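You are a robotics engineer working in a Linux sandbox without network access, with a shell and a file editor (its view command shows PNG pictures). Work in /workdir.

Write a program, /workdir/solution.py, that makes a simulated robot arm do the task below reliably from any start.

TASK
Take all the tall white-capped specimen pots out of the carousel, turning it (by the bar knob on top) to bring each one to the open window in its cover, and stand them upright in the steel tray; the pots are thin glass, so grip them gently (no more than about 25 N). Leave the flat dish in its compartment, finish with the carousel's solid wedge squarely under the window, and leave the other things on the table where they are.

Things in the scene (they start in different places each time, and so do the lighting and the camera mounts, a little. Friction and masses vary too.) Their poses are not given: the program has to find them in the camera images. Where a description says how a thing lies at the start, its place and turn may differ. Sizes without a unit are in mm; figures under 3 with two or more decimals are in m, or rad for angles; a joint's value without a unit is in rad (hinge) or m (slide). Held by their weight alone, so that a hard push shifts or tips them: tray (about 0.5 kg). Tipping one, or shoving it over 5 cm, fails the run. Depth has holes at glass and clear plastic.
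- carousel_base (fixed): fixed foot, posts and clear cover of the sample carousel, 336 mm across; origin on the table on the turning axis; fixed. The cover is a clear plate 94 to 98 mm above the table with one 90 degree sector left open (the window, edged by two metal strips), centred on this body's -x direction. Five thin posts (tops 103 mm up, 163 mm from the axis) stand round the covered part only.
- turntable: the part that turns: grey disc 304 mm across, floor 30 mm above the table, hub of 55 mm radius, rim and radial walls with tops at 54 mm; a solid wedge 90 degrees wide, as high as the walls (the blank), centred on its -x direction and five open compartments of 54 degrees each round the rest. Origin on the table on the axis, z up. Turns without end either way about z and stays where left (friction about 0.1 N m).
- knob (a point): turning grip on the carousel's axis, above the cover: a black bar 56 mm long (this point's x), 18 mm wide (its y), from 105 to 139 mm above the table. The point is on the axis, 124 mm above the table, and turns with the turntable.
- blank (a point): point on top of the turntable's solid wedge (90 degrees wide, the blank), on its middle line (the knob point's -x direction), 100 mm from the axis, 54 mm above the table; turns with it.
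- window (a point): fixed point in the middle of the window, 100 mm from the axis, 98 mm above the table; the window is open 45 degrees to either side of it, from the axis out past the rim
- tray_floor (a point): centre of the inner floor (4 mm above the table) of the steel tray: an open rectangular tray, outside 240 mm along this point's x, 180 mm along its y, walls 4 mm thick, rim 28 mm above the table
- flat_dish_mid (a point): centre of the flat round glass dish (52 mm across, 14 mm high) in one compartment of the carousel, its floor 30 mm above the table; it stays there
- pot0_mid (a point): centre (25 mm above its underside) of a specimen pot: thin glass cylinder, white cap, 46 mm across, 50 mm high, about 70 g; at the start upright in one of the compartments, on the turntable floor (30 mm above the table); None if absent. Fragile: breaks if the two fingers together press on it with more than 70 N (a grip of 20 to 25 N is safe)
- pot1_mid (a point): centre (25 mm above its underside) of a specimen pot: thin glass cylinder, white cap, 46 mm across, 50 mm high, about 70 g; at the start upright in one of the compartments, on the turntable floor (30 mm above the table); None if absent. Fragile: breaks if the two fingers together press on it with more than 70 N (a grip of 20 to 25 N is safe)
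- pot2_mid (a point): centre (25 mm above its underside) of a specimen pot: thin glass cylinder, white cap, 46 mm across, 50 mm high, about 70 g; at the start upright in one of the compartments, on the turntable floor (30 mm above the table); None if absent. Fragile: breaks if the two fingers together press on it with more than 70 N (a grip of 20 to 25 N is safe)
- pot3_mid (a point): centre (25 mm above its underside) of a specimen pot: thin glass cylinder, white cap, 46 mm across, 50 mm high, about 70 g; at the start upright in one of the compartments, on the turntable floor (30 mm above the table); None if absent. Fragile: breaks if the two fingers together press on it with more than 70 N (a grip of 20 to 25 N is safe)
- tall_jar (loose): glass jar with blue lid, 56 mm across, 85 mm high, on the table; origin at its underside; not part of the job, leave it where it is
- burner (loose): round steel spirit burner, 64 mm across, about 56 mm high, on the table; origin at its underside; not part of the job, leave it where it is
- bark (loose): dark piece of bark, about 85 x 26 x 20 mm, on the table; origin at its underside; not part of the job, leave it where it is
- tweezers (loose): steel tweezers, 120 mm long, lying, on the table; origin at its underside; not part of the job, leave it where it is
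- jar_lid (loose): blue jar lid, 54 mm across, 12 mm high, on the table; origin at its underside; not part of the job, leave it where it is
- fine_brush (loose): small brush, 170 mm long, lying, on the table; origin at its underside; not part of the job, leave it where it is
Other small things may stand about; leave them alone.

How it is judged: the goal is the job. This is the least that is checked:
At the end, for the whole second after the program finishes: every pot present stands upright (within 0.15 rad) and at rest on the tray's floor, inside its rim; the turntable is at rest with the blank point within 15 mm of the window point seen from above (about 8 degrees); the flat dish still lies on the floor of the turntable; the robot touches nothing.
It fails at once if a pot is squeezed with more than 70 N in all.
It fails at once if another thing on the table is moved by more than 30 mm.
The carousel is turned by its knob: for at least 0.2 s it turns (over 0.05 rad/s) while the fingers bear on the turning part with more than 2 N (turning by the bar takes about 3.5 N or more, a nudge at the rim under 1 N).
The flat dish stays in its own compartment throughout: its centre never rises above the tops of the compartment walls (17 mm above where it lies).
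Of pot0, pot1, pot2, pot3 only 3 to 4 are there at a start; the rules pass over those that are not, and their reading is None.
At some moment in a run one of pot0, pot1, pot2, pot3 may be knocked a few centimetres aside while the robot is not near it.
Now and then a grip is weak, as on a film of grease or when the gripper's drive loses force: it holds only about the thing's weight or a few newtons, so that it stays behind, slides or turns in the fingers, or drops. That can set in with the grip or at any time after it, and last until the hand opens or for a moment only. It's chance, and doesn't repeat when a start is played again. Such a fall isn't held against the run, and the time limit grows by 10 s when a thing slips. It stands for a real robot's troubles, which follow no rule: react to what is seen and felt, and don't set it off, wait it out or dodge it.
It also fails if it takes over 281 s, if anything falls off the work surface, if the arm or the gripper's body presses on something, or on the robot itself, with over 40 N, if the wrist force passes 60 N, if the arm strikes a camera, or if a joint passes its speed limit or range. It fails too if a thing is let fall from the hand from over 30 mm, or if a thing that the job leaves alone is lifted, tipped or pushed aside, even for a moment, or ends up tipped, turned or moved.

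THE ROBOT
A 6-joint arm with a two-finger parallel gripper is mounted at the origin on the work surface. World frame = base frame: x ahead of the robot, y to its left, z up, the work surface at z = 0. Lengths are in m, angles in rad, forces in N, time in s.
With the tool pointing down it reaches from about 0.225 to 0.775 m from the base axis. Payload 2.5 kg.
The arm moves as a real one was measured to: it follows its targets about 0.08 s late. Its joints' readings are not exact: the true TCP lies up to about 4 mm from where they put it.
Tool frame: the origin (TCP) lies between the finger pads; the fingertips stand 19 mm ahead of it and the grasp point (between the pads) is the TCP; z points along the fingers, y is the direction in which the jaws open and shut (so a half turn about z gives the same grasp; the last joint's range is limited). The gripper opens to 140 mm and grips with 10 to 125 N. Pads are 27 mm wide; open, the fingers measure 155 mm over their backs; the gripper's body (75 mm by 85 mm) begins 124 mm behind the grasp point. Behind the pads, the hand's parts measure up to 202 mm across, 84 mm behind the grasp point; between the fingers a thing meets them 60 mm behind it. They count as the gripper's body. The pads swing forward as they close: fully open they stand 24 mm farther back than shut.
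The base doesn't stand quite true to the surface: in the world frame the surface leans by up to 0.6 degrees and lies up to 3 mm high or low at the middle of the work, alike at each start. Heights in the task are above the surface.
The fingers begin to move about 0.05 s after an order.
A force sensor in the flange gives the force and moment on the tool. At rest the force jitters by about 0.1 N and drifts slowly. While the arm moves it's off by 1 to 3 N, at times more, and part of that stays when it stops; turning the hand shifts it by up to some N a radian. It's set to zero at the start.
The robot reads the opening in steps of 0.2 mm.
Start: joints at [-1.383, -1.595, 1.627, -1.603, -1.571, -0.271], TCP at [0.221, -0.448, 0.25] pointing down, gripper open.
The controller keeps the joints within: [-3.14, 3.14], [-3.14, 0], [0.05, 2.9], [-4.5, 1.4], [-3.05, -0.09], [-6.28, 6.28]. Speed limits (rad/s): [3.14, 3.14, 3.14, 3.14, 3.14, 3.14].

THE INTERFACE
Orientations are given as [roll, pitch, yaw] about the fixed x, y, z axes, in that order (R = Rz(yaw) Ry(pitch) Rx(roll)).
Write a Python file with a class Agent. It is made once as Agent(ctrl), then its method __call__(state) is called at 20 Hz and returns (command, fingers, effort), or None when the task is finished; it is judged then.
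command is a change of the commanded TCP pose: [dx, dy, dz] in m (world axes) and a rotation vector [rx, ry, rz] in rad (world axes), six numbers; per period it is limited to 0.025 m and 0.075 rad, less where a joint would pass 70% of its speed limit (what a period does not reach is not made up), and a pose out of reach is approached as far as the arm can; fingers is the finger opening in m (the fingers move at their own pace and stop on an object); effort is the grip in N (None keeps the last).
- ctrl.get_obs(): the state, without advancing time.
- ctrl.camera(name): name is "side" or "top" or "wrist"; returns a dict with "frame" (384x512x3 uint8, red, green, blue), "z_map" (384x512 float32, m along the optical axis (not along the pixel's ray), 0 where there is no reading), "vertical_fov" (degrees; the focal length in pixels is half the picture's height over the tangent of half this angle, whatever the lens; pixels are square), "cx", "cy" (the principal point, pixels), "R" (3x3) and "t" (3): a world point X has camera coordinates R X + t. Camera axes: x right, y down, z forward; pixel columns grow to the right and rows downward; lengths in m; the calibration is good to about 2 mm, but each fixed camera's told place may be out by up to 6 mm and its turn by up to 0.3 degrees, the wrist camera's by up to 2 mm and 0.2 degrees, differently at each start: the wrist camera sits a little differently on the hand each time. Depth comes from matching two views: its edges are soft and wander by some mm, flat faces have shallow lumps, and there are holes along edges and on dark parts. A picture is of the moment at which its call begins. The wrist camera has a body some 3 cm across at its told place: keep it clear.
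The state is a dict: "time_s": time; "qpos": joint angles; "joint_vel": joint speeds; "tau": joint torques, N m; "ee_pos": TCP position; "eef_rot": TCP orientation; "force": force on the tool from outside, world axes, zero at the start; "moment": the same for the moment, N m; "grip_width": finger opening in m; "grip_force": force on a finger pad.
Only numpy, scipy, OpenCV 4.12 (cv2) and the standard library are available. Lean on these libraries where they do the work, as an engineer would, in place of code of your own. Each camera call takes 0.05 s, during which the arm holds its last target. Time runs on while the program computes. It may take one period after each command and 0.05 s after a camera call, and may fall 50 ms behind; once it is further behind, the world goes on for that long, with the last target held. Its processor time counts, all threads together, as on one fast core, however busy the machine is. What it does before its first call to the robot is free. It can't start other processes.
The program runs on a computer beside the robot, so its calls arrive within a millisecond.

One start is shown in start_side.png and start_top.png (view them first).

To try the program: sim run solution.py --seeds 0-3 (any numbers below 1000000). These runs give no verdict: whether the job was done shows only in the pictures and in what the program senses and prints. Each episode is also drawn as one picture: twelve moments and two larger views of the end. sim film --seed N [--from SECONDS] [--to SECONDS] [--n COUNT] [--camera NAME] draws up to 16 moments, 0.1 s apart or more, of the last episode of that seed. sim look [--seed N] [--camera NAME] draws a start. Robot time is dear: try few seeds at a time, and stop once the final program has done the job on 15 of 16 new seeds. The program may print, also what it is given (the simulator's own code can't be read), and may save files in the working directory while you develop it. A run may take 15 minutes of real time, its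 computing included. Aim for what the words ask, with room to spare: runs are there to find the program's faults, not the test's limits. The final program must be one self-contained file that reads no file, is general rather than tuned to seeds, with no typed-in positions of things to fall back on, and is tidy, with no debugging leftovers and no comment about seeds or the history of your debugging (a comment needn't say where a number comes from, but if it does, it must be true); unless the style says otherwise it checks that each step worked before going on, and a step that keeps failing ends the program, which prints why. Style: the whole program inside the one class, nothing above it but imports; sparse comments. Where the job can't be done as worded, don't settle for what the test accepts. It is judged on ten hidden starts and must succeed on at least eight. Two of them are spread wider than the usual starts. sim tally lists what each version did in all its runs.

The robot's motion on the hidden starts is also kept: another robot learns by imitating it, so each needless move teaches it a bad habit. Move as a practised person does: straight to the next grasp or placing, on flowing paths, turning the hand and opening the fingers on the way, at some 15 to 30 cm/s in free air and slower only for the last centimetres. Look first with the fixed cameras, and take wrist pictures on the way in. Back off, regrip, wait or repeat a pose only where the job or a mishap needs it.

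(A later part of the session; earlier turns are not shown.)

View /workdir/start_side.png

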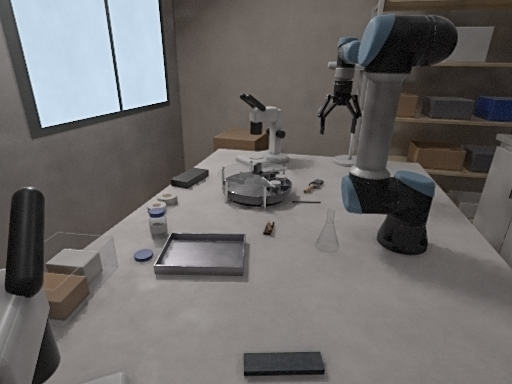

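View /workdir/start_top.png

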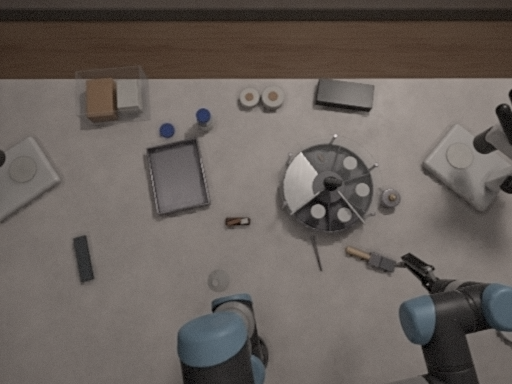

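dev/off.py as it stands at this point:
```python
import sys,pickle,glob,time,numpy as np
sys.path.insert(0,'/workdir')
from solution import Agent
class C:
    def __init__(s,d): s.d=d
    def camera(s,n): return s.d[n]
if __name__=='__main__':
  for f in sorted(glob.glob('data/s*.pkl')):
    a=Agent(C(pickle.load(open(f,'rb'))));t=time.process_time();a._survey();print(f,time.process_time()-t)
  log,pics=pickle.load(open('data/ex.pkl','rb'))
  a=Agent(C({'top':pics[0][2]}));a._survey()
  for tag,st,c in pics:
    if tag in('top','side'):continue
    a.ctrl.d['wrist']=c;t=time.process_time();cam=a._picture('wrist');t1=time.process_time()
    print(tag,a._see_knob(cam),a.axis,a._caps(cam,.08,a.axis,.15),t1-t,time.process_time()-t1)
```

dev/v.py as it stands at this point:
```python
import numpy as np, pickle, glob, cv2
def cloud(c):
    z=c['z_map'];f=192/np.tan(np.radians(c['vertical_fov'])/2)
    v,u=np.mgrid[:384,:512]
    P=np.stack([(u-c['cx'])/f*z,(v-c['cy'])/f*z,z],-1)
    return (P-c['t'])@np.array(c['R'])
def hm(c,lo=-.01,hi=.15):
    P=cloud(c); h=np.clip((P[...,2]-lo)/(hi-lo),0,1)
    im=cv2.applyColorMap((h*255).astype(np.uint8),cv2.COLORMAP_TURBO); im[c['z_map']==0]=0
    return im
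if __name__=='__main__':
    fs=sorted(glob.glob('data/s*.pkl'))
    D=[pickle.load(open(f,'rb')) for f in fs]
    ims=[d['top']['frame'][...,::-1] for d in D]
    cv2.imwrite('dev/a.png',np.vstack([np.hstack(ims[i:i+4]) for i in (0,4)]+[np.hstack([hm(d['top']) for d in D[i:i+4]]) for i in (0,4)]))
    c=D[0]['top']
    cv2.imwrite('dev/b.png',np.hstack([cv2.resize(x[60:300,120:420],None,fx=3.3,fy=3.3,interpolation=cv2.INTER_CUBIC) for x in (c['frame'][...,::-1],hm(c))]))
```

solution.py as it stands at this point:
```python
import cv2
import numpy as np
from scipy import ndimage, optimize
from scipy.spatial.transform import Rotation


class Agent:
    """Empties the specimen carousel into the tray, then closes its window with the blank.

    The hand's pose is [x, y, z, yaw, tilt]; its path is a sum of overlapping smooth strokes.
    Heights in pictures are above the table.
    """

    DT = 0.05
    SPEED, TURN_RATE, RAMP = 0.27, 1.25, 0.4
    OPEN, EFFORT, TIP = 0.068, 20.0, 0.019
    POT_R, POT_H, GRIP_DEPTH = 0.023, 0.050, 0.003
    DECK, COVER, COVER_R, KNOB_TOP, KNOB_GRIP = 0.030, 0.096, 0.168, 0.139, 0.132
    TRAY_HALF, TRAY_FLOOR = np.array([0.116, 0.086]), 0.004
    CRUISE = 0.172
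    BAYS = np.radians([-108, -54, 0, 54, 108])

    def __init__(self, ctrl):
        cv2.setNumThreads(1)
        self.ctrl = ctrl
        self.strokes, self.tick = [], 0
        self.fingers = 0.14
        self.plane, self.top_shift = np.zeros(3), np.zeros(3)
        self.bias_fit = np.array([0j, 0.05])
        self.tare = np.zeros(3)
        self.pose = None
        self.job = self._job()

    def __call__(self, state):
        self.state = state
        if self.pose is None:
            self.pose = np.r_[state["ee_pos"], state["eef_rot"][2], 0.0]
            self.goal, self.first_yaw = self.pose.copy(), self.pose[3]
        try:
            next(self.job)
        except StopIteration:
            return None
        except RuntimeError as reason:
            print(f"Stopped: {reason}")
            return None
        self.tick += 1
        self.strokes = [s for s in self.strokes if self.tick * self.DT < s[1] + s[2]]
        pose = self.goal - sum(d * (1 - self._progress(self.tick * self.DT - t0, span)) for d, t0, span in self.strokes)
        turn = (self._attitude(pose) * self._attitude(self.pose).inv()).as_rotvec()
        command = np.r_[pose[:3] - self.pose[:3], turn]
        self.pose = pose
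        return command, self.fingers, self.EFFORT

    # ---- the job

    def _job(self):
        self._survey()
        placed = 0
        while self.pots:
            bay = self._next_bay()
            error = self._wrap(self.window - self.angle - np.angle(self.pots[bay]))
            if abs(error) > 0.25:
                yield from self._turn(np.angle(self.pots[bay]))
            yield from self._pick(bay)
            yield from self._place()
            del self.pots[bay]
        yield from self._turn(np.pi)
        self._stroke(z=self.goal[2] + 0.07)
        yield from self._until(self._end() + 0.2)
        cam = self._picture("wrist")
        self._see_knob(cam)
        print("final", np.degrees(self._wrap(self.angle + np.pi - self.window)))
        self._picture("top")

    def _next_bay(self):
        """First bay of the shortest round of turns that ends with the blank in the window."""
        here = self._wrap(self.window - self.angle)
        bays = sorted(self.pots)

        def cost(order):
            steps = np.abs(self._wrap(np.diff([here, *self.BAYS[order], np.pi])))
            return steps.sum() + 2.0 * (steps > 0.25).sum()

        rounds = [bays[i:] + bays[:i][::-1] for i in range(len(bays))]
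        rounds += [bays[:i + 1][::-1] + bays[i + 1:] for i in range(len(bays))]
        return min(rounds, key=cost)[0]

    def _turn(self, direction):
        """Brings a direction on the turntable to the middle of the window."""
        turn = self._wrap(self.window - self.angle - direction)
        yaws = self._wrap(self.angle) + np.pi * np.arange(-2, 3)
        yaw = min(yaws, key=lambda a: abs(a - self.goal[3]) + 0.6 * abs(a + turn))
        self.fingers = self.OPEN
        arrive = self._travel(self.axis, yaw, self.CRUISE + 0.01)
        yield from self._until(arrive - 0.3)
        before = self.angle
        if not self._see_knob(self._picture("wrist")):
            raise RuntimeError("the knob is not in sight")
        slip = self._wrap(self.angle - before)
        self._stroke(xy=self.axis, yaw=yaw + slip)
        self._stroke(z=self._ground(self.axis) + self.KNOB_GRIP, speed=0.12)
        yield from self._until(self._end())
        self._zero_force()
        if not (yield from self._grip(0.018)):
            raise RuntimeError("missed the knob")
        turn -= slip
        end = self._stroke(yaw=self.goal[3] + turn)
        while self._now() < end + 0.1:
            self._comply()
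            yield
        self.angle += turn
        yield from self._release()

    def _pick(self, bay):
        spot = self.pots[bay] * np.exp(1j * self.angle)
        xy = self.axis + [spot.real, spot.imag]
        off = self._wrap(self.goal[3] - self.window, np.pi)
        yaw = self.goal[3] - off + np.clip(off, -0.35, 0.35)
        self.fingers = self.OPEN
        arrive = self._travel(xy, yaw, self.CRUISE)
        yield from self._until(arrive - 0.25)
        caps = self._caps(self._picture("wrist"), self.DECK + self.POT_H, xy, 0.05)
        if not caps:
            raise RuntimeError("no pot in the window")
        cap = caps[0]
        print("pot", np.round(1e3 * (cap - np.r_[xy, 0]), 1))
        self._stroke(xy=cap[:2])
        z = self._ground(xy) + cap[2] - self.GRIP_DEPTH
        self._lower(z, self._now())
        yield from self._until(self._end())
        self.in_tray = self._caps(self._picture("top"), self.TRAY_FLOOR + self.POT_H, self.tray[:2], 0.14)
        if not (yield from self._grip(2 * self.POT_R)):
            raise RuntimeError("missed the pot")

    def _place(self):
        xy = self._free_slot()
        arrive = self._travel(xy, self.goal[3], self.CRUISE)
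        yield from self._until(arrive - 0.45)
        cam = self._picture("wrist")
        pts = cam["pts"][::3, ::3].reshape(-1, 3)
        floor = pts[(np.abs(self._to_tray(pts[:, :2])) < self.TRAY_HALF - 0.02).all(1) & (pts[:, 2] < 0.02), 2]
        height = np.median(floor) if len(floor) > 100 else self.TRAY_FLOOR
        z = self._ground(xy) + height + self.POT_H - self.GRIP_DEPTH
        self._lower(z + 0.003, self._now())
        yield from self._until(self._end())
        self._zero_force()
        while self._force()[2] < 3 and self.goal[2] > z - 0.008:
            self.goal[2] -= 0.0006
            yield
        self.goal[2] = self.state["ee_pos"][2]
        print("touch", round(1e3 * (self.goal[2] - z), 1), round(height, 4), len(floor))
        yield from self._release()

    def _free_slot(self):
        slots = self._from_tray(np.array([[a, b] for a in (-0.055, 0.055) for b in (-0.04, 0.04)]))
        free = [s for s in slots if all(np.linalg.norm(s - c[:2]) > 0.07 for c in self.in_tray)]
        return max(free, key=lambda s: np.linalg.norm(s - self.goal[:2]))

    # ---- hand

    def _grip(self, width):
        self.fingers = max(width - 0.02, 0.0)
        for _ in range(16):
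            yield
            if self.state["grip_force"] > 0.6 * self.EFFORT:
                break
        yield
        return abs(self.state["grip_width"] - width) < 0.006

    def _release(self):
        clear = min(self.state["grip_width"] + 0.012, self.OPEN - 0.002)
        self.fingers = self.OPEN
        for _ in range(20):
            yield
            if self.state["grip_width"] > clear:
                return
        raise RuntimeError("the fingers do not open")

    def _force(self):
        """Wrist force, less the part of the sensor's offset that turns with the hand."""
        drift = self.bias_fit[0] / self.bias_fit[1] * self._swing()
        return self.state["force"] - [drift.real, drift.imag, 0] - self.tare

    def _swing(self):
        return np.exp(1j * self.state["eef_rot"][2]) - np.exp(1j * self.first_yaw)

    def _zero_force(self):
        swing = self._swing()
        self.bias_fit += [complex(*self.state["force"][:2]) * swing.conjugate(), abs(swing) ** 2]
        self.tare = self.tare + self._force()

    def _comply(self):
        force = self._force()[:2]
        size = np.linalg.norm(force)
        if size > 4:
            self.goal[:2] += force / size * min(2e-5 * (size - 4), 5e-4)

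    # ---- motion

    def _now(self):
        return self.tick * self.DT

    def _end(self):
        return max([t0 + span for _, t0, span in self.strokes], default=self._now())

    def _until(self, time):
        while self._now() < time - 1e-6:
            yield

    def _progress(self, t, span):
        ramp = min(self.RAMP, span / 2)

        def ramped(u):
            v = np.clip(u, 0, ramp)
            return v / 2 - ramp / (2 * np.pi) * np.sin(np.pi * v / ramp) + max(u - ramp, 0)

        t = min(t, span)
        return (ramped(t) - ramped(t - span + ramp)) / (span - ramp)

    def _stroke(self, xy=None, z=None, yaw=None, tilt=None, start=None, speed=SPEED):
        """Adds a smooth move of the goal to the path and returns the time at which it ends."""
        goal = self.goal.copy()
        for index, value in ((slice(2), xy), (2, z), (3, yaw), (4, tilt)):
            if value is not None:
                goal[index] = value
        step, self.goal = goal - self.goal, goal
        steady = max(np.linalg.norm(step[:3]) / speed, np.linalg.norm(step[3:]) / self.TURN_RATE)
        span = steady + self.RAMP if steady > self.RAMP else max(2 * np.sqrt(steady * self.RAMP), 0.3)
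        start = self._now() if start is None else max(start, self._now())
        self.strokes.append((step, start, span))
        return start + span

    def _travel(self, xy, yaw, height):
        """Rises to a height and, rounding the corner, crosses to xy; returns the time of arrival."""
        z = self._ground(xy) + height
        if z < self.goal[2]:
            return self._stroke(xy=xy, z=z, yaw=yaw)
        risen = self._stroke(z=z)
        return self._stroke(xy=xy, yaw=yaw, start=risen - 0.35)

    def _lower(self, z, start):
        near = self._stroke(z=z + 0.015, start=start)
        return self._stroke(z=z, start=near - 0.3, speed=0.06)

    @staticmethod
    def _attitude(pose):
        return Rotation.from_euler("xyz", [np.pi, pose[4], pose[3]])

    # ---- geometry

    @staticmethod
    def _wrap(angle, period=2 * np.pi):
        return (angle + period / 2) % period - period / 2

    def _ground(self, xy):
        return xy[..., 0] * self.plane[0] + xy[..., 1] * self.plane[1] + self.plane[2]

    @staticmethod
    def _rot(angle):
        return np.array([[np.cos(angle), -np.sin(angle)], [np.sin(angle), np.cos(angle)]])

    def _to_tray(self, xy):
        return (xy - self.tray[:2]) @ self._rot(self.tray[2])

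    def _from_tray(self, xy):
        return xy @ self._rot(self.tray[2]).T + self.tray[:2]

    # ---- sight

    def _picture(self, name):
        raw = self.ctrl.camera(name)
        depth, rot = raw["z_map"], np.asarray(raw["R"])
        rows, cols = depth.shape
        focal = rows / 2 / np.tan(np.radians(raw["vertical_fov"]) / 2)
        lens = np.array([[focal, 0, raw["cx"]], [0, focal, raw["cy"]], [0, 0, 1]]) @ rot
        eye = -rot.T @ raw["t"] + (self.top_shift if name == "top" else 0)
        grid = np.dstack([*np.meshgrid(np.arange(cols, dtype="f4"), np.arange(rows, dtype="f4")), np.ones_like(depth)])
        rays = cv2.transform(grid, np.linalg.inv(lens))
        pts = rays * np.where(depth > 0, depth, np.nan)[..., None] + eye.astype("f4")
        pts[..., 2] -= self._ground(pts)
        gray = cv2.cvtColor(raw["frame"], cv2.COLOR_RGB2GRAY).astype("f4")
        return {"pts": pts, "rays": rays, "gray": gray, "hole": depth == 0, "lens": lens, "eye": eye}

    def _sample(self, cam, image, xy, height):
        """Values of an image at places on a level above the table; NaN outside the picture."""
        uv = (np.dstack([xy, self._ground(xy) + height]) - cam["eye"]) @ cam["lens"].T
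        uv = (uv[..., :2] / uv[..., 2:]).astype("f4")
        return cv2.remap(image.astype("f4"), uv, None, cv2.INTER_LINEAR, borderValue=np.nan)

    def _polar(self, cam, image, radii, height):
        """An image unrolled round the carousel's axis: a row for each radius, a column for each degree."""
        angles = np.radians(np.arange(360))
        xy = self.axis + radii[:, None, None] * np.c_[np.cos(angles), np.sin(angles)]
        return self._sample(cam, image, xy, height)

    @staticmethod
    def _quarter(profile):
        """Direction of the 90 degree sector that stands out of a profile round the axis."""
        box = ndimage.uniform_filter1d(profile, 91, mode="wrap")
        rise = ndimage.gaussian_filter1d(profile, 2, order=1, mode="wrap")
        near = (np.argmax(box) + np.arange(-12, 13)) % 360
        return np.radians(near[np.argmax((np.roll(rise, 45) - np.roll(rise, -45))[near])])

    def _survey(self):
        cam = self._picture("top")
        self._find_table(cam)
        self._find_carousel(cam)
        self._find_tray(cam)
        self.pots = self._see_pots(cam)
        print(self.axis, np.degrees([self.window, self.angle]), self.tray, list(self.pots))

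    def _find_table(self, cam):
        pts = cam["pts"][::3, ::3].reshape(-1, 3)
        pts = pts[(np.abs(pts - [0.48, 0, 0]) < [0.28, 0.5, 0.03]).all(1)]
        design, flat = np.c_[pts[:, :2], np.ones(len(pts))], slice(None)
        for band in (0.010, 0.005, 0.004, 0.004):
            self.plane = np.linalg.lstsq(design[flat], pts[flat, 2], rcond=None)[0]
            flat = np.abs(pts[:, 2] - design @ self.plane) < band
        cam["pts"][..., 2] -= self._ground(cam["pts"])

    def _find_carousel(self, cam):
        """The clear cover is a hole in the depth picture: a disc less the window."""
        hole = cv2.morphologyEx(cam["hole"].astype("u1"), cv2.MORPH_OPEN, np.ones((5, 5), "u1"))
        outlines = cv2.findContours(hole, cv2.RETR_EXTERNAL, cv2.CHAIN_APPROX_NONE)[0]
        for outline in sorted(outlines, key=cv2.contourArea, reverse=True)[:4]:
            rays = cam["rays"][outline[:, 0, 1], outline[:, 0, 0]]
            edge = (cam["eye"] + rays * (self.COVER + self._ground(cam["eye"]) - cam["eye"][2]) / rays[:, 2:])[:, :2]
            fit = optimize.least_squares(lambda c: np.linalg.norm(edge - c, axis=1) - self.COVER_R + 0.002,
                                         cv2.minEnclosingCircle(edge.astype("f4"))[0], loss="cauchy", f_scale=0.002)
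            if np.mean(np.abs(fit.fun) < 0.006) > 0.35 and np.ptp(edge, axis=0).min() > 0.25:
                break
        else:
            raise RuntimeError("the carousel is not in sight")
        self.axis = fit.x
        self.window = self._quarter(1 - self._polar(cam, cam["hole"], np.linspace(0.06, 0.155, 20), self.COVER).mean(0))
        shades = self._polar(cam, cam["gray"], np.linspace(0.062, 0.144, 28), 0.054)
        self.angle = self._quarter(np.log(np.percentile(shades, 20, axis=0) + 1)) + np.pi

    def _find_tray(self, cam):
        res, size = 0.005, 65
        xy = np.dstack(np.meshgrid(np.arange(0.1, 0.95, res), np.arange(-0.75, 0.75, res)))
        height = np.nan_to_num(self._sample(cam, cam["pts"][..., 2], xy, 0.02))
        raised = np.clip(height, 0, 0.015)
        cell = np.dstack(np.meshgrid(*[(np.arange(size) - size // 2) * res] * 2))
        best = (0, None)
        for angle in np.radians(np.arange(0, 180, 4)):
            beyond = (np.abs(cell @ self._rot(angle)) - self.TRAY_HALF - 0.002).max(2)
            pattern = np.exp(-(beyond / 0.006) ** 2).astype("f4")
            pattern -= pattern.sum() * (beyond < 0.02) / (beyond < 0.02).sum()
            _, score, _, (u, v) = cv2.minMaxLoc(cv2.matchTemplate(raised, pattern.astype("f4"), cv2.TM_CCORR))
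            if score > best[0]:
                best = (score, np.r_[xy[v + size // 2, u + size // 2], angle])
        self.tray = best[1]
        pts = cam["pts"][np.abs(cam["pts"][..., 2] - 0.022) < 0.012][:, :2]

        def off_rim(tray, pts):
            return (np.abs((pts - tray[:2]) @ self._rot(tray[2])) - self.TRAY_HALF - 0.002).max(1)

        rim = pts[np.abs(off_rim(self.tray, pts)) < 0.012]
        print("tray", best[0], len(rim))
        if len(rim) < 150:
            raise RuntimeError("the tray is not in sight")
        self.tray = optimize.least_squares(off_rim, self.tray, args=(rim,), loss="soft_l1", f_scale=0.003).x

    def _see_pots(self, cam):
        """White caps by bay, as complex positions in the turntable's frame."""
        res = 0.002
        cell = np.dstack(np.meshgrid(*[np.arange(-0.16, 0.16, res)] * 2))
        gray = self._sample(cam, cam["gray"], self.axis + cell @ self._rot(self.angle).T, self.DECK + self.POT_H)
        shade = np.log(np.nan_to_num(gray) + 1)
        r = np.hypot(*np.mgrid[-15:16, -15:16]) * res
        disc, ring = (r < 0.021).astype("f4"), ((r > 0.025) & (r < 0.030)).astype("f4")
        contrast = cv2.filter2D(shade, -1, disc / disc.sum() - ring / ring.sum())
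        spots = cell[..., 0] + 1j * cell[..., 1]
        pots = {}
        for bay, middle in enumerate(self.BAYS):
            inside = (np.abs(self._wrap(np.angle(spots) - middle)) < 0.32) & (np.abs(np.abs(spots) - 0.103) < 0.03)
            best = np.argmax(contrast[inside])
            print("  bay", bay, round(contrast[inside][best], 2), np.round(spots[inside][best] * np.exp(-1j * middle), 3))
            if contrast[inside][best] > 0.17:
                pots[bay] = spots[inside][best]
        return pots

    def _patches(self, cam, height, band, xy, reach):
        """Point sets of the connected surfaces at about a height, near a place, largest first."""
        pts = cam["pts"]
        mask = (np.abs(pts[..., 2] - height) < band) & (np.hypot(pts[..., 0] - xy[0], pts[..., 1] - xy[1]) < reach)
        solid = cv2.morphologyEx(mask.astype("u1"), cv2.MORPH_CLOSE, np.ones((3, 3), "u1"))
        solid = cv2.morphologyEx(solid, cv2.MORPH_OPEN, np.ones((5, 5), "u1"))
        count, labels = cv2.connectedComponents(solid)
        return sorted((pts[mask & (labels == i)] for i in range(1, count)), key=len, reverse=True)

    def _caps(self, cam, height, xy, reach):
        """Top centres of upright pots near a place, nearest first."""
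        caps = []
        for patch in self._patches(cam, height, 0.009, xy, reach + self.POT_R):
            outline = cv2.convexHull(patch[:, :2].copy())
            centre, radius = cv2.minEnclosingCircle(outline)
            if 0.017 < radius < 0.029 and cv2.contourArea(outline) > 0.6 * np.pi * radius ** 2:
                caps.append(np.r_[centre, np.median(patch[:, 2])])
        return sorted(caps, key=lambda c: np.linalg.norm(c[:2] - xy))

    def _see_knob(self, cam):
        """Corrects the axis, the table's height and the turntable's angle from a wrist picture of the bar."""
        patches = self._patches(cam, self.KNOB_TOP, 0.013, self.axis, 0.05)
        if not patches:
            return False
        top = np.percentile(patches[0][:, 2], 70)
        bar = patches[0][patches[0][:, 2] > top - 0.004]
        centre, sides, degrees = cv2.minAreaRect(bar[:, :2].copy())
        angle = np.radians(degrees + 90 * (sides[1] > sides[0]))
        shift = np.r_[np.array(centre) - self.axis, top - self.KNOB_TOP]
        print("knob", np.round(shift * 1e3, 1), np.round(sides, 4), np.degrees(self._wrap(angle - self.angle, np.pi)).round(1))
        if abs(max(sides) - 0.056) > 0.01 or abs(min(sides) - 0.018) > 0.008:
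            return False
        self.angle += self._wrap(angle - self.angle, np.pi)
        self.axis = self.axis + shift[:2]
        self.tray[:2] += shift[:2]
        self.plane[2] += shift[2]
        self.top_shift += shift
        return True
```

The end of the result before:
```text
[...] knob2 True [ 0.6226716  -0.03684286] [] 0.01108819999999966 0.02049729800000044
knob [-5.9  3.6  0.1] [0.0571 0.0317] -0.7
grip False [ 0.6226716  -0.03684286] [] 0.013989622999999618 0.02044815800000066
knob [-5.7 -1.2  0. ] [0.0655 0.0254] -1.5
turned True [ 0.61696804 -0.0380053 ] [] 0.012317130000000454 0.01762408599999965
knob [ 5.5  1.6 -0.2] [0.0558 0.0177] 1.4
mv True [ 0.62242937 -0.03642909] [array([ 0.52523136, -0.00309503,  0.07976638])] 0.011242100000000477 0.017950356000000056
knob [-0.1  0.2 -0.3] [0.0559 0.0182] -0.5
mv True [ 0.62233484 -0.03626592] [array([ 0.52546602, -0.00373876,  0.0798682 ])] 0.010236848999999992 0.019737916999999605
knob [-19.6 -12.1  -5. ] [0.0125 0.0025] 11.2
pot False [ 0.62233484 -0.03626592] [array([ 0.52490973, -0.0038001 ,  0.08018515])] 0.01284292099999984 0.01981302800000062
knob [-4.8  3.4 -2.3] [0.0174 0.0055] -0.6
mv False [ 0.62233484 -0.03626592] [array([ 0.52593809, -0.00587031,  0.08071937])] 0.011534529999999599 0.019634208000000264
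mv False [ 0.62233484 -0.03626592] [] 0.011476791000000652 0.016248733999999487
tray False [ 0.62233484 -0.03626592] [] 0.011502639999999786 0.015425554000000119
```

```bash
cd /workdir; python3 - <<'E'
s=open('solution.py').read()
a=s.index("        r = np.hypot(*np.mgrid[-15:16"); b=s.index("        spots = cell[..., 0]")
s=s[:a]+'''        shade = cv2.blur(shade, (2, 2)) if False else cv2.blur(shade, (3, 3))
        spokes = [np.array([np.cos(a), np.sin(a)]) / res for a in np.radians(np.arange(0, 360, 24))]
        steps = [np.subtract(*[np.roll(shade, np.rint(r * s).astype(int), (0, 1)) for r in (0.018, 0.028)]) for s in spokes]
        contrast = np.sort(steps, axis=0)[2:8].mean(0)
'''.replace("cv2.blur(shade, (2, 2)) if False else ","")+s[b:]
s=s.replace("> 0.17:","> 0.16:")
open('solution.py','w').write(s)
E
python3 dev/off.py | grep -E "bay|data" | cut -c1-60 | head -48
cat > dev/rec.py <<'E'
import pickle,os,time
exec(open('/workdir/solution.py').read())
Base=Agent
class Tap:
    def __init__(s,c): s.c=c; s.pics=[]
    def get_obs(s): return s.c.get_obs()
    def camera(s,n):
        st=s.c.get_obs(); r=s.c.camera(n); s.pics.append((n,st,r)); return r
class Agent(Base):
    def __init__(s,ctrl):
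        super().__init__(Tap(ctrl)); s.log=[]; s.name='%d_%d'%(time.time()%100000,os.getpid()); print('LOG',s.name)
    def __call__(s,st):
        r=super().__call__(st)
        s.log.append((st,s.fingers,s.pose.copy(),s._force()))
        if r is None: s.save()
        return r
    def save(s):
        os.makedirs('/workdir/logs',exist_ok=True)
        pickle.dump((s.log,s.ctrl.pics),open('/workdir/logs/%s.pkl'%s.name,'wb'))
E
```

```text
  bay 0 0.61 (0.104-0.002j)
  bay 1 0.72 (0.106-0j)
  bay 2 0.88 (0.106-0.012j)
  bay 3 0.09 (0.105-0.012j)
  bay 4 0.61 (0.106-0.005j)
data/s0_889.pkl 0.1303484960000001
  bay 0 0.5 (0.112-0.001j)
  bay 1 0.08 (0.093-0.011j)
  bay 2 0.06 (0.076+0.002j)
  bay 3 0.47 (0.1+0.001j)
  bay 4 0.52 (0.107-0.001j)
data/s1_891.pkl 0.11368700099999995
  bay 0 0.58 (0.094+0.001j)
  bay 1 0.05 (0.101+0.023j)
  bay 2 0.55 (0.108+0.008j)
  bay 3 0.11 (0.11+0.033j)
  bay 4 0.75 (0.106+0.003j)
data/s2_890.pkl 0.11179719899999996
  bay 0 0.49 (0.109-0j)
  bay 1 0.78 (0.104-0.006j)
  bay 2 0.52 (0.1-0.002j)
  bay 3 0.57 (0.102+0.005j)
  bay 4 0.07 (0.102+0.022j)
data/s3_894.pkl 0.11842196500000002
  bay 0 0.07 (0.115-0.024j)
  bay 1 0.09 (0.096-0.011j)
  bay 2 0.41 (0.096-0.006j)
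  bay 3 0.43 (0.098-0.003j)
  bay 4 0.37 (0.103+0j)
data/s4_1427.pkl 0.12662096200000006
  bay 0 0.14 (0.115+0.027j)
  bay 1 0.65 (0.103-0.001j)
  bay 2 0.47 (0.11+0j)
  bay 3 0.41 (0.107-0.004j)
  bay 4 0.49 (0.101-0.001j)
data/s5_1421.pkl 0.11390790100000014
  bay 0 0.56 (0.101-0.007j)
  bay 1 0.13 (0.116+0.037j)
  bay 2 0.76 (0.104-0.004j)
  bay 3 0.57 (0.101-0.006j)
  bay 4 0.08 (0.098-0.015j)
data/s6_1424.pkl 0.1317449169999998
  bay 0 0.55 (0.099+0.005j)
  bay 1 0.08 (0.095+0.005j)
  bay 2 0.52 (0.112+0.002j)
  bay 3 1.01 (0.102-0j)
  bay 4 0.7 (0.106+0.001j)
data/s7_1430.pkl 0.13206476700000014
```

```bash
cd /workdir; sed -i 's/> 0.16:/> 0.23:/' solution.py; sim run dev/rec.py --seeds 0-1
```

```text
seed 0: ran (37.6 s)
  peaks (forces smoothed over 0.04 s; joint_speed as a share of its limit): {'wrist_N': 8.96, 'joint_speed': 0.4}
  printed:
    LOG 15436_3552
    tray 2.623055934906006 815
      bay 0 0.58 (0.094+0.001j)
      bay 1 0.05 (0.101+0.023j)
      bay 2 0.55 (0.108+0.008j)
      bay 3 0.11 (0.11+0.033j)
      bay 4 0.75 (0.106+0.003j)
    [ 0.63404293 -0.03586435] [149. 411.] [ 0.57106242  0.39506589 -0.00988336] [0, 2, 4]
    pot [-7.9 -2.8 76.7]
    touch 0.4 0.0 1613
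    knob [-9.1 -0.1 -2.3] [0.0552 0.018 ] 3.1
    pot [ 1.5  6.7 79. ]
    touch 0.3 0.0022 2582
    knob [-2.1 -0.5 -0.4] [0.0184 0.0555] -0.2
    pot [-0.7  2.8 79.6]
    touch 1.1 0.0021 2775
    knob [ 1.1 -1.4  0.3] [0.0558 0.018 ] 0.9
    knob [ 0.8  0.2 -0.2] [0.0177 0.0546] 0.1
    final 0.11747360229492312
seed 1: ran (43.1 s)
  peaks (forces smoothed over 0.04 s; joint_speed as a share of its limit): {'wrist_N': 19.26, 'joint_speed': 0.54}
  printed:
    LOG 15436_3553
    tray 2.464465856552124 730
      bay 0 0.5 (0.112-0.001j)
      bay 1 0.08 (0.093-0.011j)
      bay 2 0.06 (0.076+0.002j)
      bay 3 0.47 (0.1+0.001j)
      bay 4 0.52 (0.107-0.001j)
    [0.58611251 0.01809389] [208. 353.] [0.45035467 0.40119825 0.33299604] [0, 3, 4]
    knob [-3.4 -9.6  5.2] [0.0175 0.0557] -0.8
    pot [ 3.3 -2.3 80.1]
    touch -7.6 0.0019 2371
    knob [-0.1 -3.2  0.7] [0.018  0.0555] 0.8
    pot [-6.8  6.8 79.6]
    touch -0.3 0.0012 1853
    knob [ 1.3  3.6 -0.2] [0.0183 0.0555] -1.3
    pot [ 0.6  3.2 79.7]
    touch 0.2 0.001 1127
    knob [ 1.1 -1.1 -0.1] [0.0178 0.0558] 0.7
    knob [-0.4 -1.8 -0. ] [0.0559 0.0175] -0.9
    final -0.9140777587890863
seed 0 drawn, picture: /workdir/pics/film_11_0.png
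seed 1 drawn, picture: /workdir/pics/film_11_1.png
2 run
```

View /workdir/pics/film_11_1.png

```bash
cd /workdir; cat > dev/lg.py <<'E'
import pickle,sys,numpy as np,cv2
from v import hm
np.set_printoptions(precision=3,suppress=True,linewidth=200)
log,pics=pickle.load(open('logs/%s.pkl'%sys.argv[1],'rb'))
t0,t1=float(sys.argv[2]),float(sys.argv[3]);stp=int(sys.argv[4]) if len(sys.argv)>4 else 1
for st,w,p,f in log[::stp]:
    if t0<=st['time_s']<=t1: print('%.2f'%st['time_s'],(st['ee_pos']*1e3).round(1),'%.2f'%st['eef_rot'][2],f.round(1),'%.3f %.4f %.1f'%(w,st['grip_width'],st['grip_force']))
P=[p for p in pics if t0<=p[1]['time_s']<=t1 or len(sys.argv)>5]
ims=[]
for n,st,c in P[:16]:
    im=c['frame'][...,::-1].copy();cv2.putText(im,'%.1f'%st['time_s'],(5,20),0,.7,(0,255,255),2);ims+=[im,hm(c,-.01,.2)]
if ims:
    while len(ims)%4: ims.append(ims[0]*0)
    cv2.imwrite('dev/a.png',np.vstack([np.hstack(ims[i:i+4]) for i in range(0,len(ims),4)]))
E
python3 dev/lg.py 15436_3553 2.5 16 2
```

View /workdir/dev/a.png

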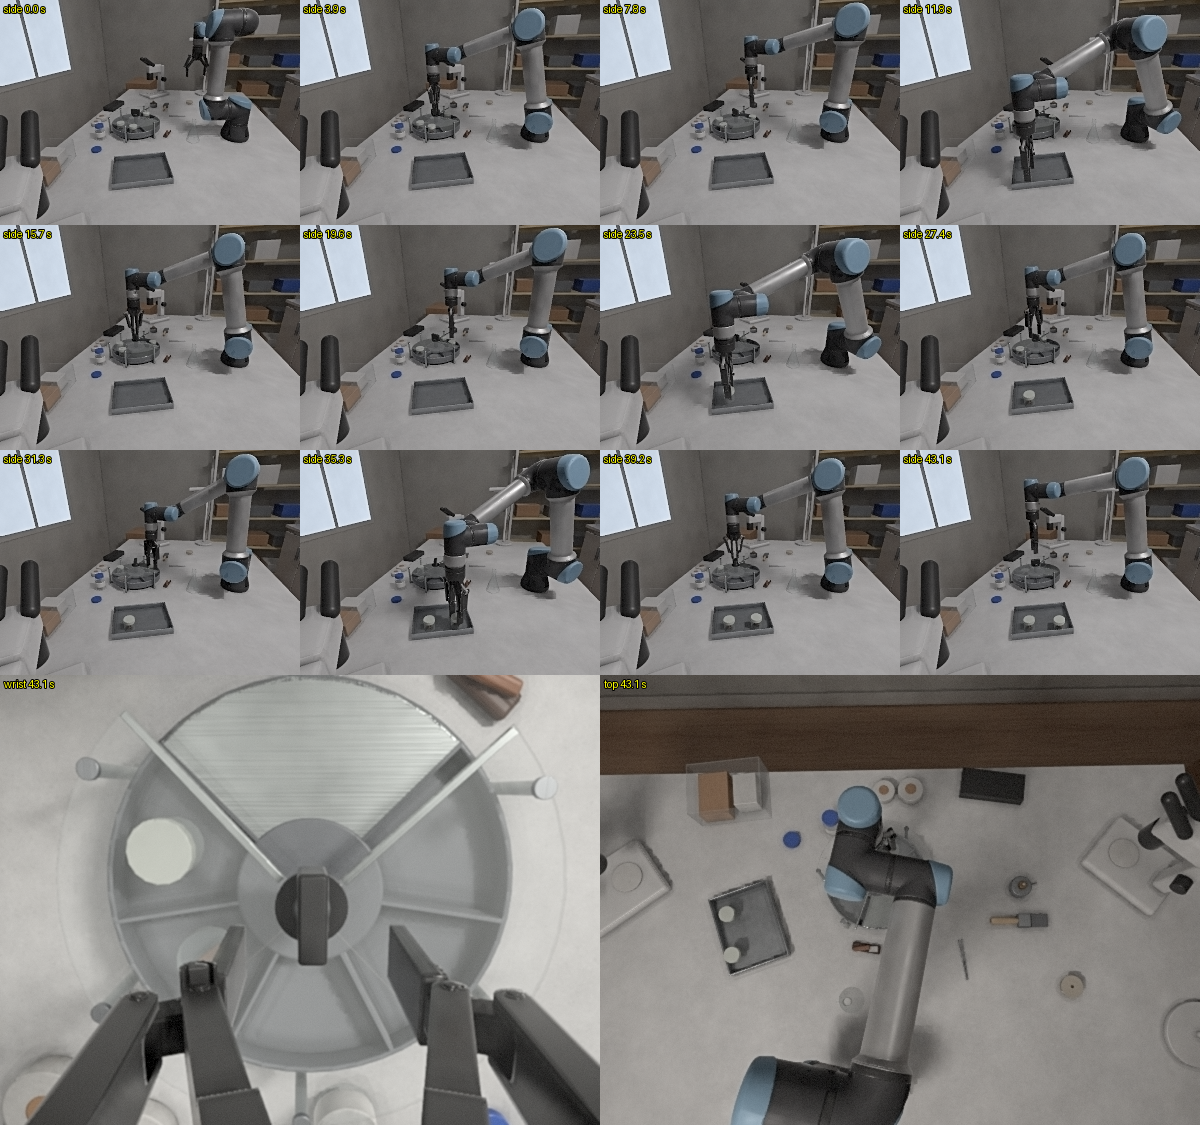

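```text
2.50 [573.6   2.4 176.8] -0.16 [ 1.5  4.4 -0. ] 0.068 0.0681 0.0
2.60 [580.7  10.3 174.9] -0.14 [2.9 7.  0.1] 0.068 0.0681 0.0
2.70 [583.1  10.7 170.8] -0.13 [2.4 5.3 0.9] 0.068 0.0681 0.0
2.80 [582.9   8.8 163.4] -0.14 [2.1 5.1 1.1] 0.068 0.0681 0.0
2.90 [582.8   8.5 152.8] -0.14 [1.6 5.5 0.1] 0.068 0.0681 0.0
3.00 [582.7   8.5 141.8] -0.14 [ 1.6  4.8 -0.4] 0.068 0.0681 0.0
3.10 [582.6   8.5 133.8] -0.14 [ 1.8  5.2 -0.6] 0.068 0.0681 0.0
3.20 [582.6   8.5 130.1] -0.14 [ 2.9  5.3 -0.5] 0.068 0.0681 0.0
3.30 [582.7   8.5 129.4] -0.14 [-0.8 -0.6  0.6] 0.000 0.0681 0.0
3.40 [582.7   8.5 129.4] -0.14 [-0.5 -0.2  0.9] 0.000 0.0458 0.0
3.50 [582.7   8.5 129.4] -0.14 [-0.5  1.4  1.2] 0.000 0.0207 1.3
3.60 [582.6   7.5 129.6] -0.14 [-3.6 -6.6  2.7] 0.000 0.0173 19.7
3.70 [582.6   7.5 129.6] -0.14 [-3.2 -6.3  2.5] 0.000 0.0173 19.8
3.80 [582.6   7.5 129.6] -0.15 [-2.4 -5.3  2.1] 0.000 0.0173 20.0
3.90 [582.6   7.5 129.6] -0.21 [-3.1 -5.   2.5] 0.000 0.0173 20.1
4.00 [582.6   7.6 129.6] -0.30 [-2.1 -3.9  1.3] 0.000 0.0173 20.0
4.10 [582.6   7.7 129.6] -0.42 [-1.2 -3.1  1. ] 0.000 0.0173 19.9
4.20 [582.6   7.7 129.6] -0.55 [-0.5 -3.6  1.3] 0.000 0.0173 19.8
4.30 [582.7   7.8 129.6] -0.65 [ 0.6 -2.   1.2] 0.000 0.0173 19.8
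4.40 [582.7   7.9 129.6] -0.72 [ 0.5 -2.   1.3] 0.000 0.0173 19.7
4.50 [582.7   7.9 129.6] -0.75 [ 1.1 -2.3  1.2] 0.000 0.0173 19.7
4.60 [582.7   7.9 129.6] -0.75 [ 1.1 -2.4  0.5] 0.068 0.0173 19.8
4.70 [582.6   8.1 129.4] -0.75 [-0.6 -0.3 -0. ] 0.068 0.0271 0.0
4.80 [582.5   8.2 129.5] -0.75 [-0.1  0.2  0.3] 0.068 0.0520 0.0
4.90 [582.4   8.2 131.1] -0.75 [-0.5 -0.1 -0.6] 0.068 0.0679 0.0
5.00 [582.    8.1 140. ] -0.75 [-0.8 -0.7 -0.3] 0.068 0.0681 0.0
5.10 [579.9   6.8 154.8] -0.73 [0.9 1.2 0.8] 0.068 0.0681 0.0
5.20 [573.2   3.1 165.5] -0.67 [0.5 0.7 1.7] 0.068 0.0681 0.0
5.30 [561.8  -3.  168.3] -0.56 [-0.5 -0.5  1.2] 0.068 0.0681 0.0
5.40 [548.1 -10.1 168.4] -0.44 [-0.6 -1.  -0. ] 0.068 0.0681 0.0
5.50 [534.2 -17.4 168.4] -0.32 [-0.5 -1.   0.4] 0.068 0.0681 0.0
5.60 [520.4 -24.8 168.4] -0.19 [-1.   1.1 -0.4] 0.068 0.0681 0.0
5.70 [506.8 -32.  168.4] -0.07 [-1.3 -1.  -0.3] 0.068 0.0681 0.0
5.85 [492.8 -39.4 168.5] 0.06 [-0.1 -0.1  0.3] 0.068 0.0681 0.0
5.95 [487.8 -42.7 167.2] 0.11 [-2.2 -0.1  0.9] 0.068 0.0681 0.0
6.05 [486.9 -45.5 159.5] 0.13 [-0.1 -1.3  2.8] 0.068 0.0681 0.0
6.15 [487.5 -46.5 142.6] 0.14 [-0.4 -0.1  1.4] 0.068 0.0681 0.0
6.25 [487.4 -46.4 120.4] 0.14 [-0.8  0.6  1. ] 0.068 0.0681 0.0
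6.35 [487.1 -46.3 100.8] 0.14 [-1.5 -0.9 -1.3] 0.068 0.0681 0.0
6.45 [487.  -46.3  88.4] 0.14 [-0.2 -0.4 -0.7] 0.068 0.0681 0.0
6.55 [487.1 -46.3  82.1] 0.14 [-0.2  0.4  0.7] 0.068 0.0681 0.0
6.65 [487.2 -46.3  77.6] 0.14 [-0.4 -0.4  0.6] 0.068 0.0681 0.0
6.75 [487.1 -46.3  74.5] 0.14 [-0.5 -0.4  0.5] 0.068 0.0681 0.0
6.85 [487.1 -46.3  73.5] 0.14 [-0.5 -0.1  0.5] 0.026 0.0681 0.0
7.00 [487.2 -46.4  73.4] 0.14 [-0.3 -0.1  0.5] 0.026 0.0582 0.0
7.10 [487.4 -46.4  73.6] 0.14 [-0.7 -0.7  3. ] 0.026 0.0449 19.8
7.20 [487.4 -46.4  73.6] 0.14 [-0.5 -0.9  2.4] 0.026 0.0449 19.7
7.30 [487.  -46.3  74.5] 0.14 [-0.9 -0.9 -1.5] 0.026 0.0451 15.6
7.40 [486.9 -46.3  81.5] 0.14 [-0.7 -1.1 -1.4] 0.026 0.0458 1.7
7.50 [486.9 -46.3  98.1] 0.14 [-0.7 -0.8  0.2] 0.026 0.0439 0.0
7.60 [487.2 -46.4 122.1] 0.14 [-0.8 -0.3 -0.5] 0.026 0.0260 0.0
7.70 [487.5 -45.9 146.7] 0.14 [-0.8 -1.8  1.7] 0.026 0.0260 0.0
7.80 [487.6 -40.9 164.8] 0.14 [-1.4 -2.3  3. ] 0.026 0.0260 0.0
7.90 [487.5 -27.  173.2] 0.14 [-1.1 -2.   1.7] 0.026 0.0260 0.0
8.00 [487.4  -4.2 174.8] 0.14 [-1.3 -0.6  1.1] 0.026 0.0260 0.0
8.10 [487.2  22.4 174.9] 0.14 [-1.5 -0.6  1. ] 0.026 0.0260 0.0
8.20 [487.1  49.4 174.9] 0.14 [-0.7  0.9 -0.5] 0.026 0.0260 0.0
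8.30 [487.   76.4 174.8] 0.14 [-1.5  0.3  1.3] 0.026 0.0260 0.0
8.40 [487.  103.4 174.9] 0.14 [ 0.1 -0.6  0.9] 0.026 0.0260 0.0
8.50 [486.9 130.4 174.9] 0.14 [-0.4 -0.6 -0. ] 0.026 0.0260 0.0
8.60 [486.8 157.4 174.9] 0.14 [-1.5  1.  -0.4] 0.026 0.0260 0.0
8.70 [486.7 184.4 174.9] 0.14 [-0.6 -0.9 -0.5] 0.026 0.0260 0.0
8.80 [486.7 211.4 174.9] 0.14 [-0.5 -1.4  0.2] 0.026 0.0260 0.0
8.90 [486.6 238.4 174.9] 0.14 [-1.5 -1.6 -0.8] 0.026 0.0260 0.0
9.00 [486.5 265.4 174.9] 0.14 [-0.9 -1.3 -0.1] 0.026 0.0260 0.0
9.10 [486.4 292.4 174.9] 0.14 [-1.1 -1.5  0.2] 0.026 0.0260 0.0
9.20 [486.4 319.4 174.9] 0.14 [ 0.1 -0.2  1.4] 0.026 0.0260 0.0
9.30 [486.3 346.4 174.9] 0.14 [0.1 0.2 0.5] 0.026 0.0260 0.0
9.40 [486.2 373.4 174.9] 0.14 [-1.3 -0.1 -0.7] 0.026 0.0260 0.0
9.55 [486.1 401.5 174.6] 0.14 [-0.  -1.   1.2] 0.026 0.0260 0.0
9.65 [486.3 424.2 171.5] 0.14 [-0.1 -0.3  2. ] 0.026 0.0260 0.0
9.75 [486.2 440.1 159.8] 0.14 [-1.   1.1  3.1] 0.026 0.0260 0.0
9.85 [486.1 446.6 138.8] 0.14 [-0.8 -0.1  2. ] 0.026 0.0260 0.0
9.95 [485.9 447.5 113.1] 0.14 [-0.5 -0.6 -0.7] 0.026 0.0260 0.0
10.05 [485.7 447.4  89.9] 0.14 [ 1.1 -0.   0.6] 0.026 0.0260 0.0
10.15 [485.6 447.3  74.3] 0.14 [-0.1 -0.6  0.6] 0.026 0.0260 0.0
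10.25 [485.7 447.3  65.9] 0.14 [-0.6 -0.6  0.2] 0.026 0.0260 0.0
10.35 [485.8 447.4  61. ] 0.14 [-0.5 -1.   0.9] 0.026 0.0260 0.0
10.45 [485.8 447.4  57.1] 0.14 [-0.4 -0.1  1.2] 0.026 0.0260 0.0
10.55 [485.8 447.3  55. ] 0.14 [-0.3 -0.2  0.3] 0.026 0.0260 0.0
10.65 [485.9 447.4  54.6] 0.14 [-0.3  0.1  0.5] 0.026 0.0260 0.0
10.75 [485.9 447.4  53.7] 0.14 [-0.1 -0.   0.1] 0.026 0.0260 0.0
10.85 [485.9 447.4  52.5] 0.14 [-0.3  0.3  0.4] 0.026 0.0260 0.0
10.95 [485.9 447.4  51.3] 0.14 [-0.1  0.1  0.3] 0.026 0.0260 0.0
11.05 [485.9 447.4  50.1] 0.14 [-0.3  0.1  0.2] 0.026 0.0260 0.0
11.15 [485.9 447.4  48.9] 0.14 [-0.1 -0.3 -0.5] 0.026 0.0260 0.0
11.25 [485.9 447.4  47.7] 0.14 [-0.3 -0.5  0.1] 0.026 0.0260 0.0
11.35 [485.9 447.4  46.5] 0.14 [-0.1 -0.3 -0.2] 0.026 0.0260 0.0
11.45 [485.9 447.4  45.3] 0.14 [-0.1 -0.7  0.1] 0.026 0.0260 0.0
11.55 [485.9 447.4  44.1] 0.14 [-0.  -0.5  0.5] 0.068 0.0260 0.0
11.65 [485.8 447.3  43.8] 0.14 [-0.2 -0.6  0. ] 0.068 0.0359 0.0
11.75 [485.9 447.4  44.1] 0.14 [-0.2 -0.3 -0.1] 0.068 0.0610 0.0
11.85 [485.8 447.3  45.2] 0.14 [-0.7 -1.  -0.4] 0.068 0.0681 0.0
11.95 [485.6 447.2  51.9] 0.14 [-0.1 -0.8 -1.2] 0.068 0.0681 0.0
12.05 [485.6 447.2  68.3] 0.14 [ 0.3 -0.6 -1.4] 0.068 0.0681 0.0
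12.15 [485.8 447.3  92.6] 0.14 [-0.2 -0.2 -1.2] 0.068 0.0681 0.0
12.25 [486.  447.5 119.6] 0.14 [-0.6  0.1  0. ] 0.068 0.0681 0.0
12.35 [486.2 447.3 145.7] 0.14 [ 0.1 -0.5 -0.1] 0.068 0.0681 0.0
12.45 [486.8 444.4 166. ] 0.16 [-0.5  1.1  1.7] 0.068 0.0681 0.0
12.55 [489.  434.1 176.6] 0.21 [-0.1  1.1  2.3] 0.068 0.0681 0.0
12.65 [493.1 415.3 179.4] 0.31 [-0.6  0.6  1.5] 0.068 0.0681 0.0
12.75 [498.3 391.6 179.5] 0.43 [-2.1 -1.6  1.1] 0.068 0.0681 0.0
12.85 [503.7 367.2 179.5] 0.55 [-0.3  0.3 -0. ] 0.068 0.0681 0.0
12.95 [509.1 342.7 179.5] 0.67 [ 0.1 -0.3  1.4] 0.068 0.0681 0.0
13.05 [514.5 318.3 179.5] 0.80 [-1.4  0.2  0.6] 0.068 0.0681 0.0
13.15 [519.8 293.9 179.5] 0.92 [-0.9  0.5  1.2] 0.068 0.0681 0.0
13.25 [525.2 269.5 179.5] 1.05 [1.3 0.9 0.8] 0.068 0.0681 0.0
13.35 [530.6 245.1 179.5] 1.17 [ 0.5 -1.1 -0.3] 0.068 0.0681 0.0
13.45 [536.  220.7 179.5] 1.30 [-1.1 -2.4  0.9] 0.068 0.0681 0.0
13.55 [541.4 196.3 179.5] 1.42 [-0.4 -0.3  0.7] 0.068 0.0681 0.0
13.65 [546.8 172.  179.5] 1.55 [ 1.  -0.9 -0.7] 0.068 0.0681 0.0
13.75 [552.2 147.5 179.5] 1.67 [ 1.4 -1.6  0.4] 0.068 0.0681 0.0
13.85 [557.5 123.2 179.5] 1.80 [ 0.8 -0.3 -1.8] 0.068 0.0681 0.0
13.95 [562.9  98.8 179.5] 1.92 [-0.9 -0.4 -0.1] 0.068 0.0681 0.0
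14.05 [568.3  74.4 179.5] 2.05 [ 0.5 -2.3  1.4] 0.068 0.0681 0.0
14.15 [573.6  50.2 179.5] 2.17 [ 1.8 -1.6  0.5] 0.068 0.0681 0.0
14.30 [578.6  27.6 179.4] 2.29 [ 0.4 -1.   0. ] 0.068 0.0681 0.0
14.40 [581.4  13.6 177.9] 2.36 [ 0.5 -1.9  1.3] 0.068 0.0681 0.0
14.50 [582.6   6.4 172.7] 2.39 [ 0.  -1.  -0.3] 0.068 0.0681 0.0
14.60 [582.8   5.2 163.5] 2.40 [ 1.2 -0.7 -0. ] 0.068 0.0681 0.0
14.70 [582.7   5.2 151.9] 2.40 [ 1.3 -1.4 -0. ] 0.068 0.0681 0.0
14.80 [582.5   5.3 141. ] 2.40 [ 0.9 -1.4 -0.4] 0.068 0.0681 0.0
14.90 [582.5   5.3 133.6] 2.40 [ 0.3 -1.1 -0.6] 0.068 0.0681 0.0
15.00 [582.5   5.3 130.5] 2.40 [ 0.7 -1.9 -0. ] 0.068 0.0681 0.0
15.10 [582.6   5.3 130. ] 2.40 [ 0.3 -0.8  0.3] 0.000 0.0681 0.0
15.20 [582.6   5.3 130. ] 2.40 [ 0.4 -0.6  0.1] 0.000 0.0458 0.0
15.30 [582.6   5.3 130.1] 2.40 [4.1 4.8 4.4] 0.000 0.0207 6.7
15.40 [583.5   6.4 130.3] 2.40 [11.3  7.9 -2.4] 0.000 0.0170 23.5
15.50 [583.6   6.5 130.3] 2.40 [ 9.5  7.1 -1.4] 0.000 0.0170 23.6
15.60 [583.7   6.5 130.3] 2.38 [6.1 6.  0.1] 0.000 0.0170 23.8
15.70 [583.7   6.5 130.3] 2.33 [3.9 5.  0.9] 0.000 0.0170 23.9
15.80 [583.7   6.5 130.3] 2.23 [3.4 5.  1.2] 0.000 0.0170 24.0
15.90 [583.6   6.5 130.3] 2.11 [2.1 4.6 1.4] 0.000 0.0170 24.1
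16.00 [583.6   6.5 130.3] 1.99 [1.8 3.  3.6] 0.000 0.0170 24.1
```

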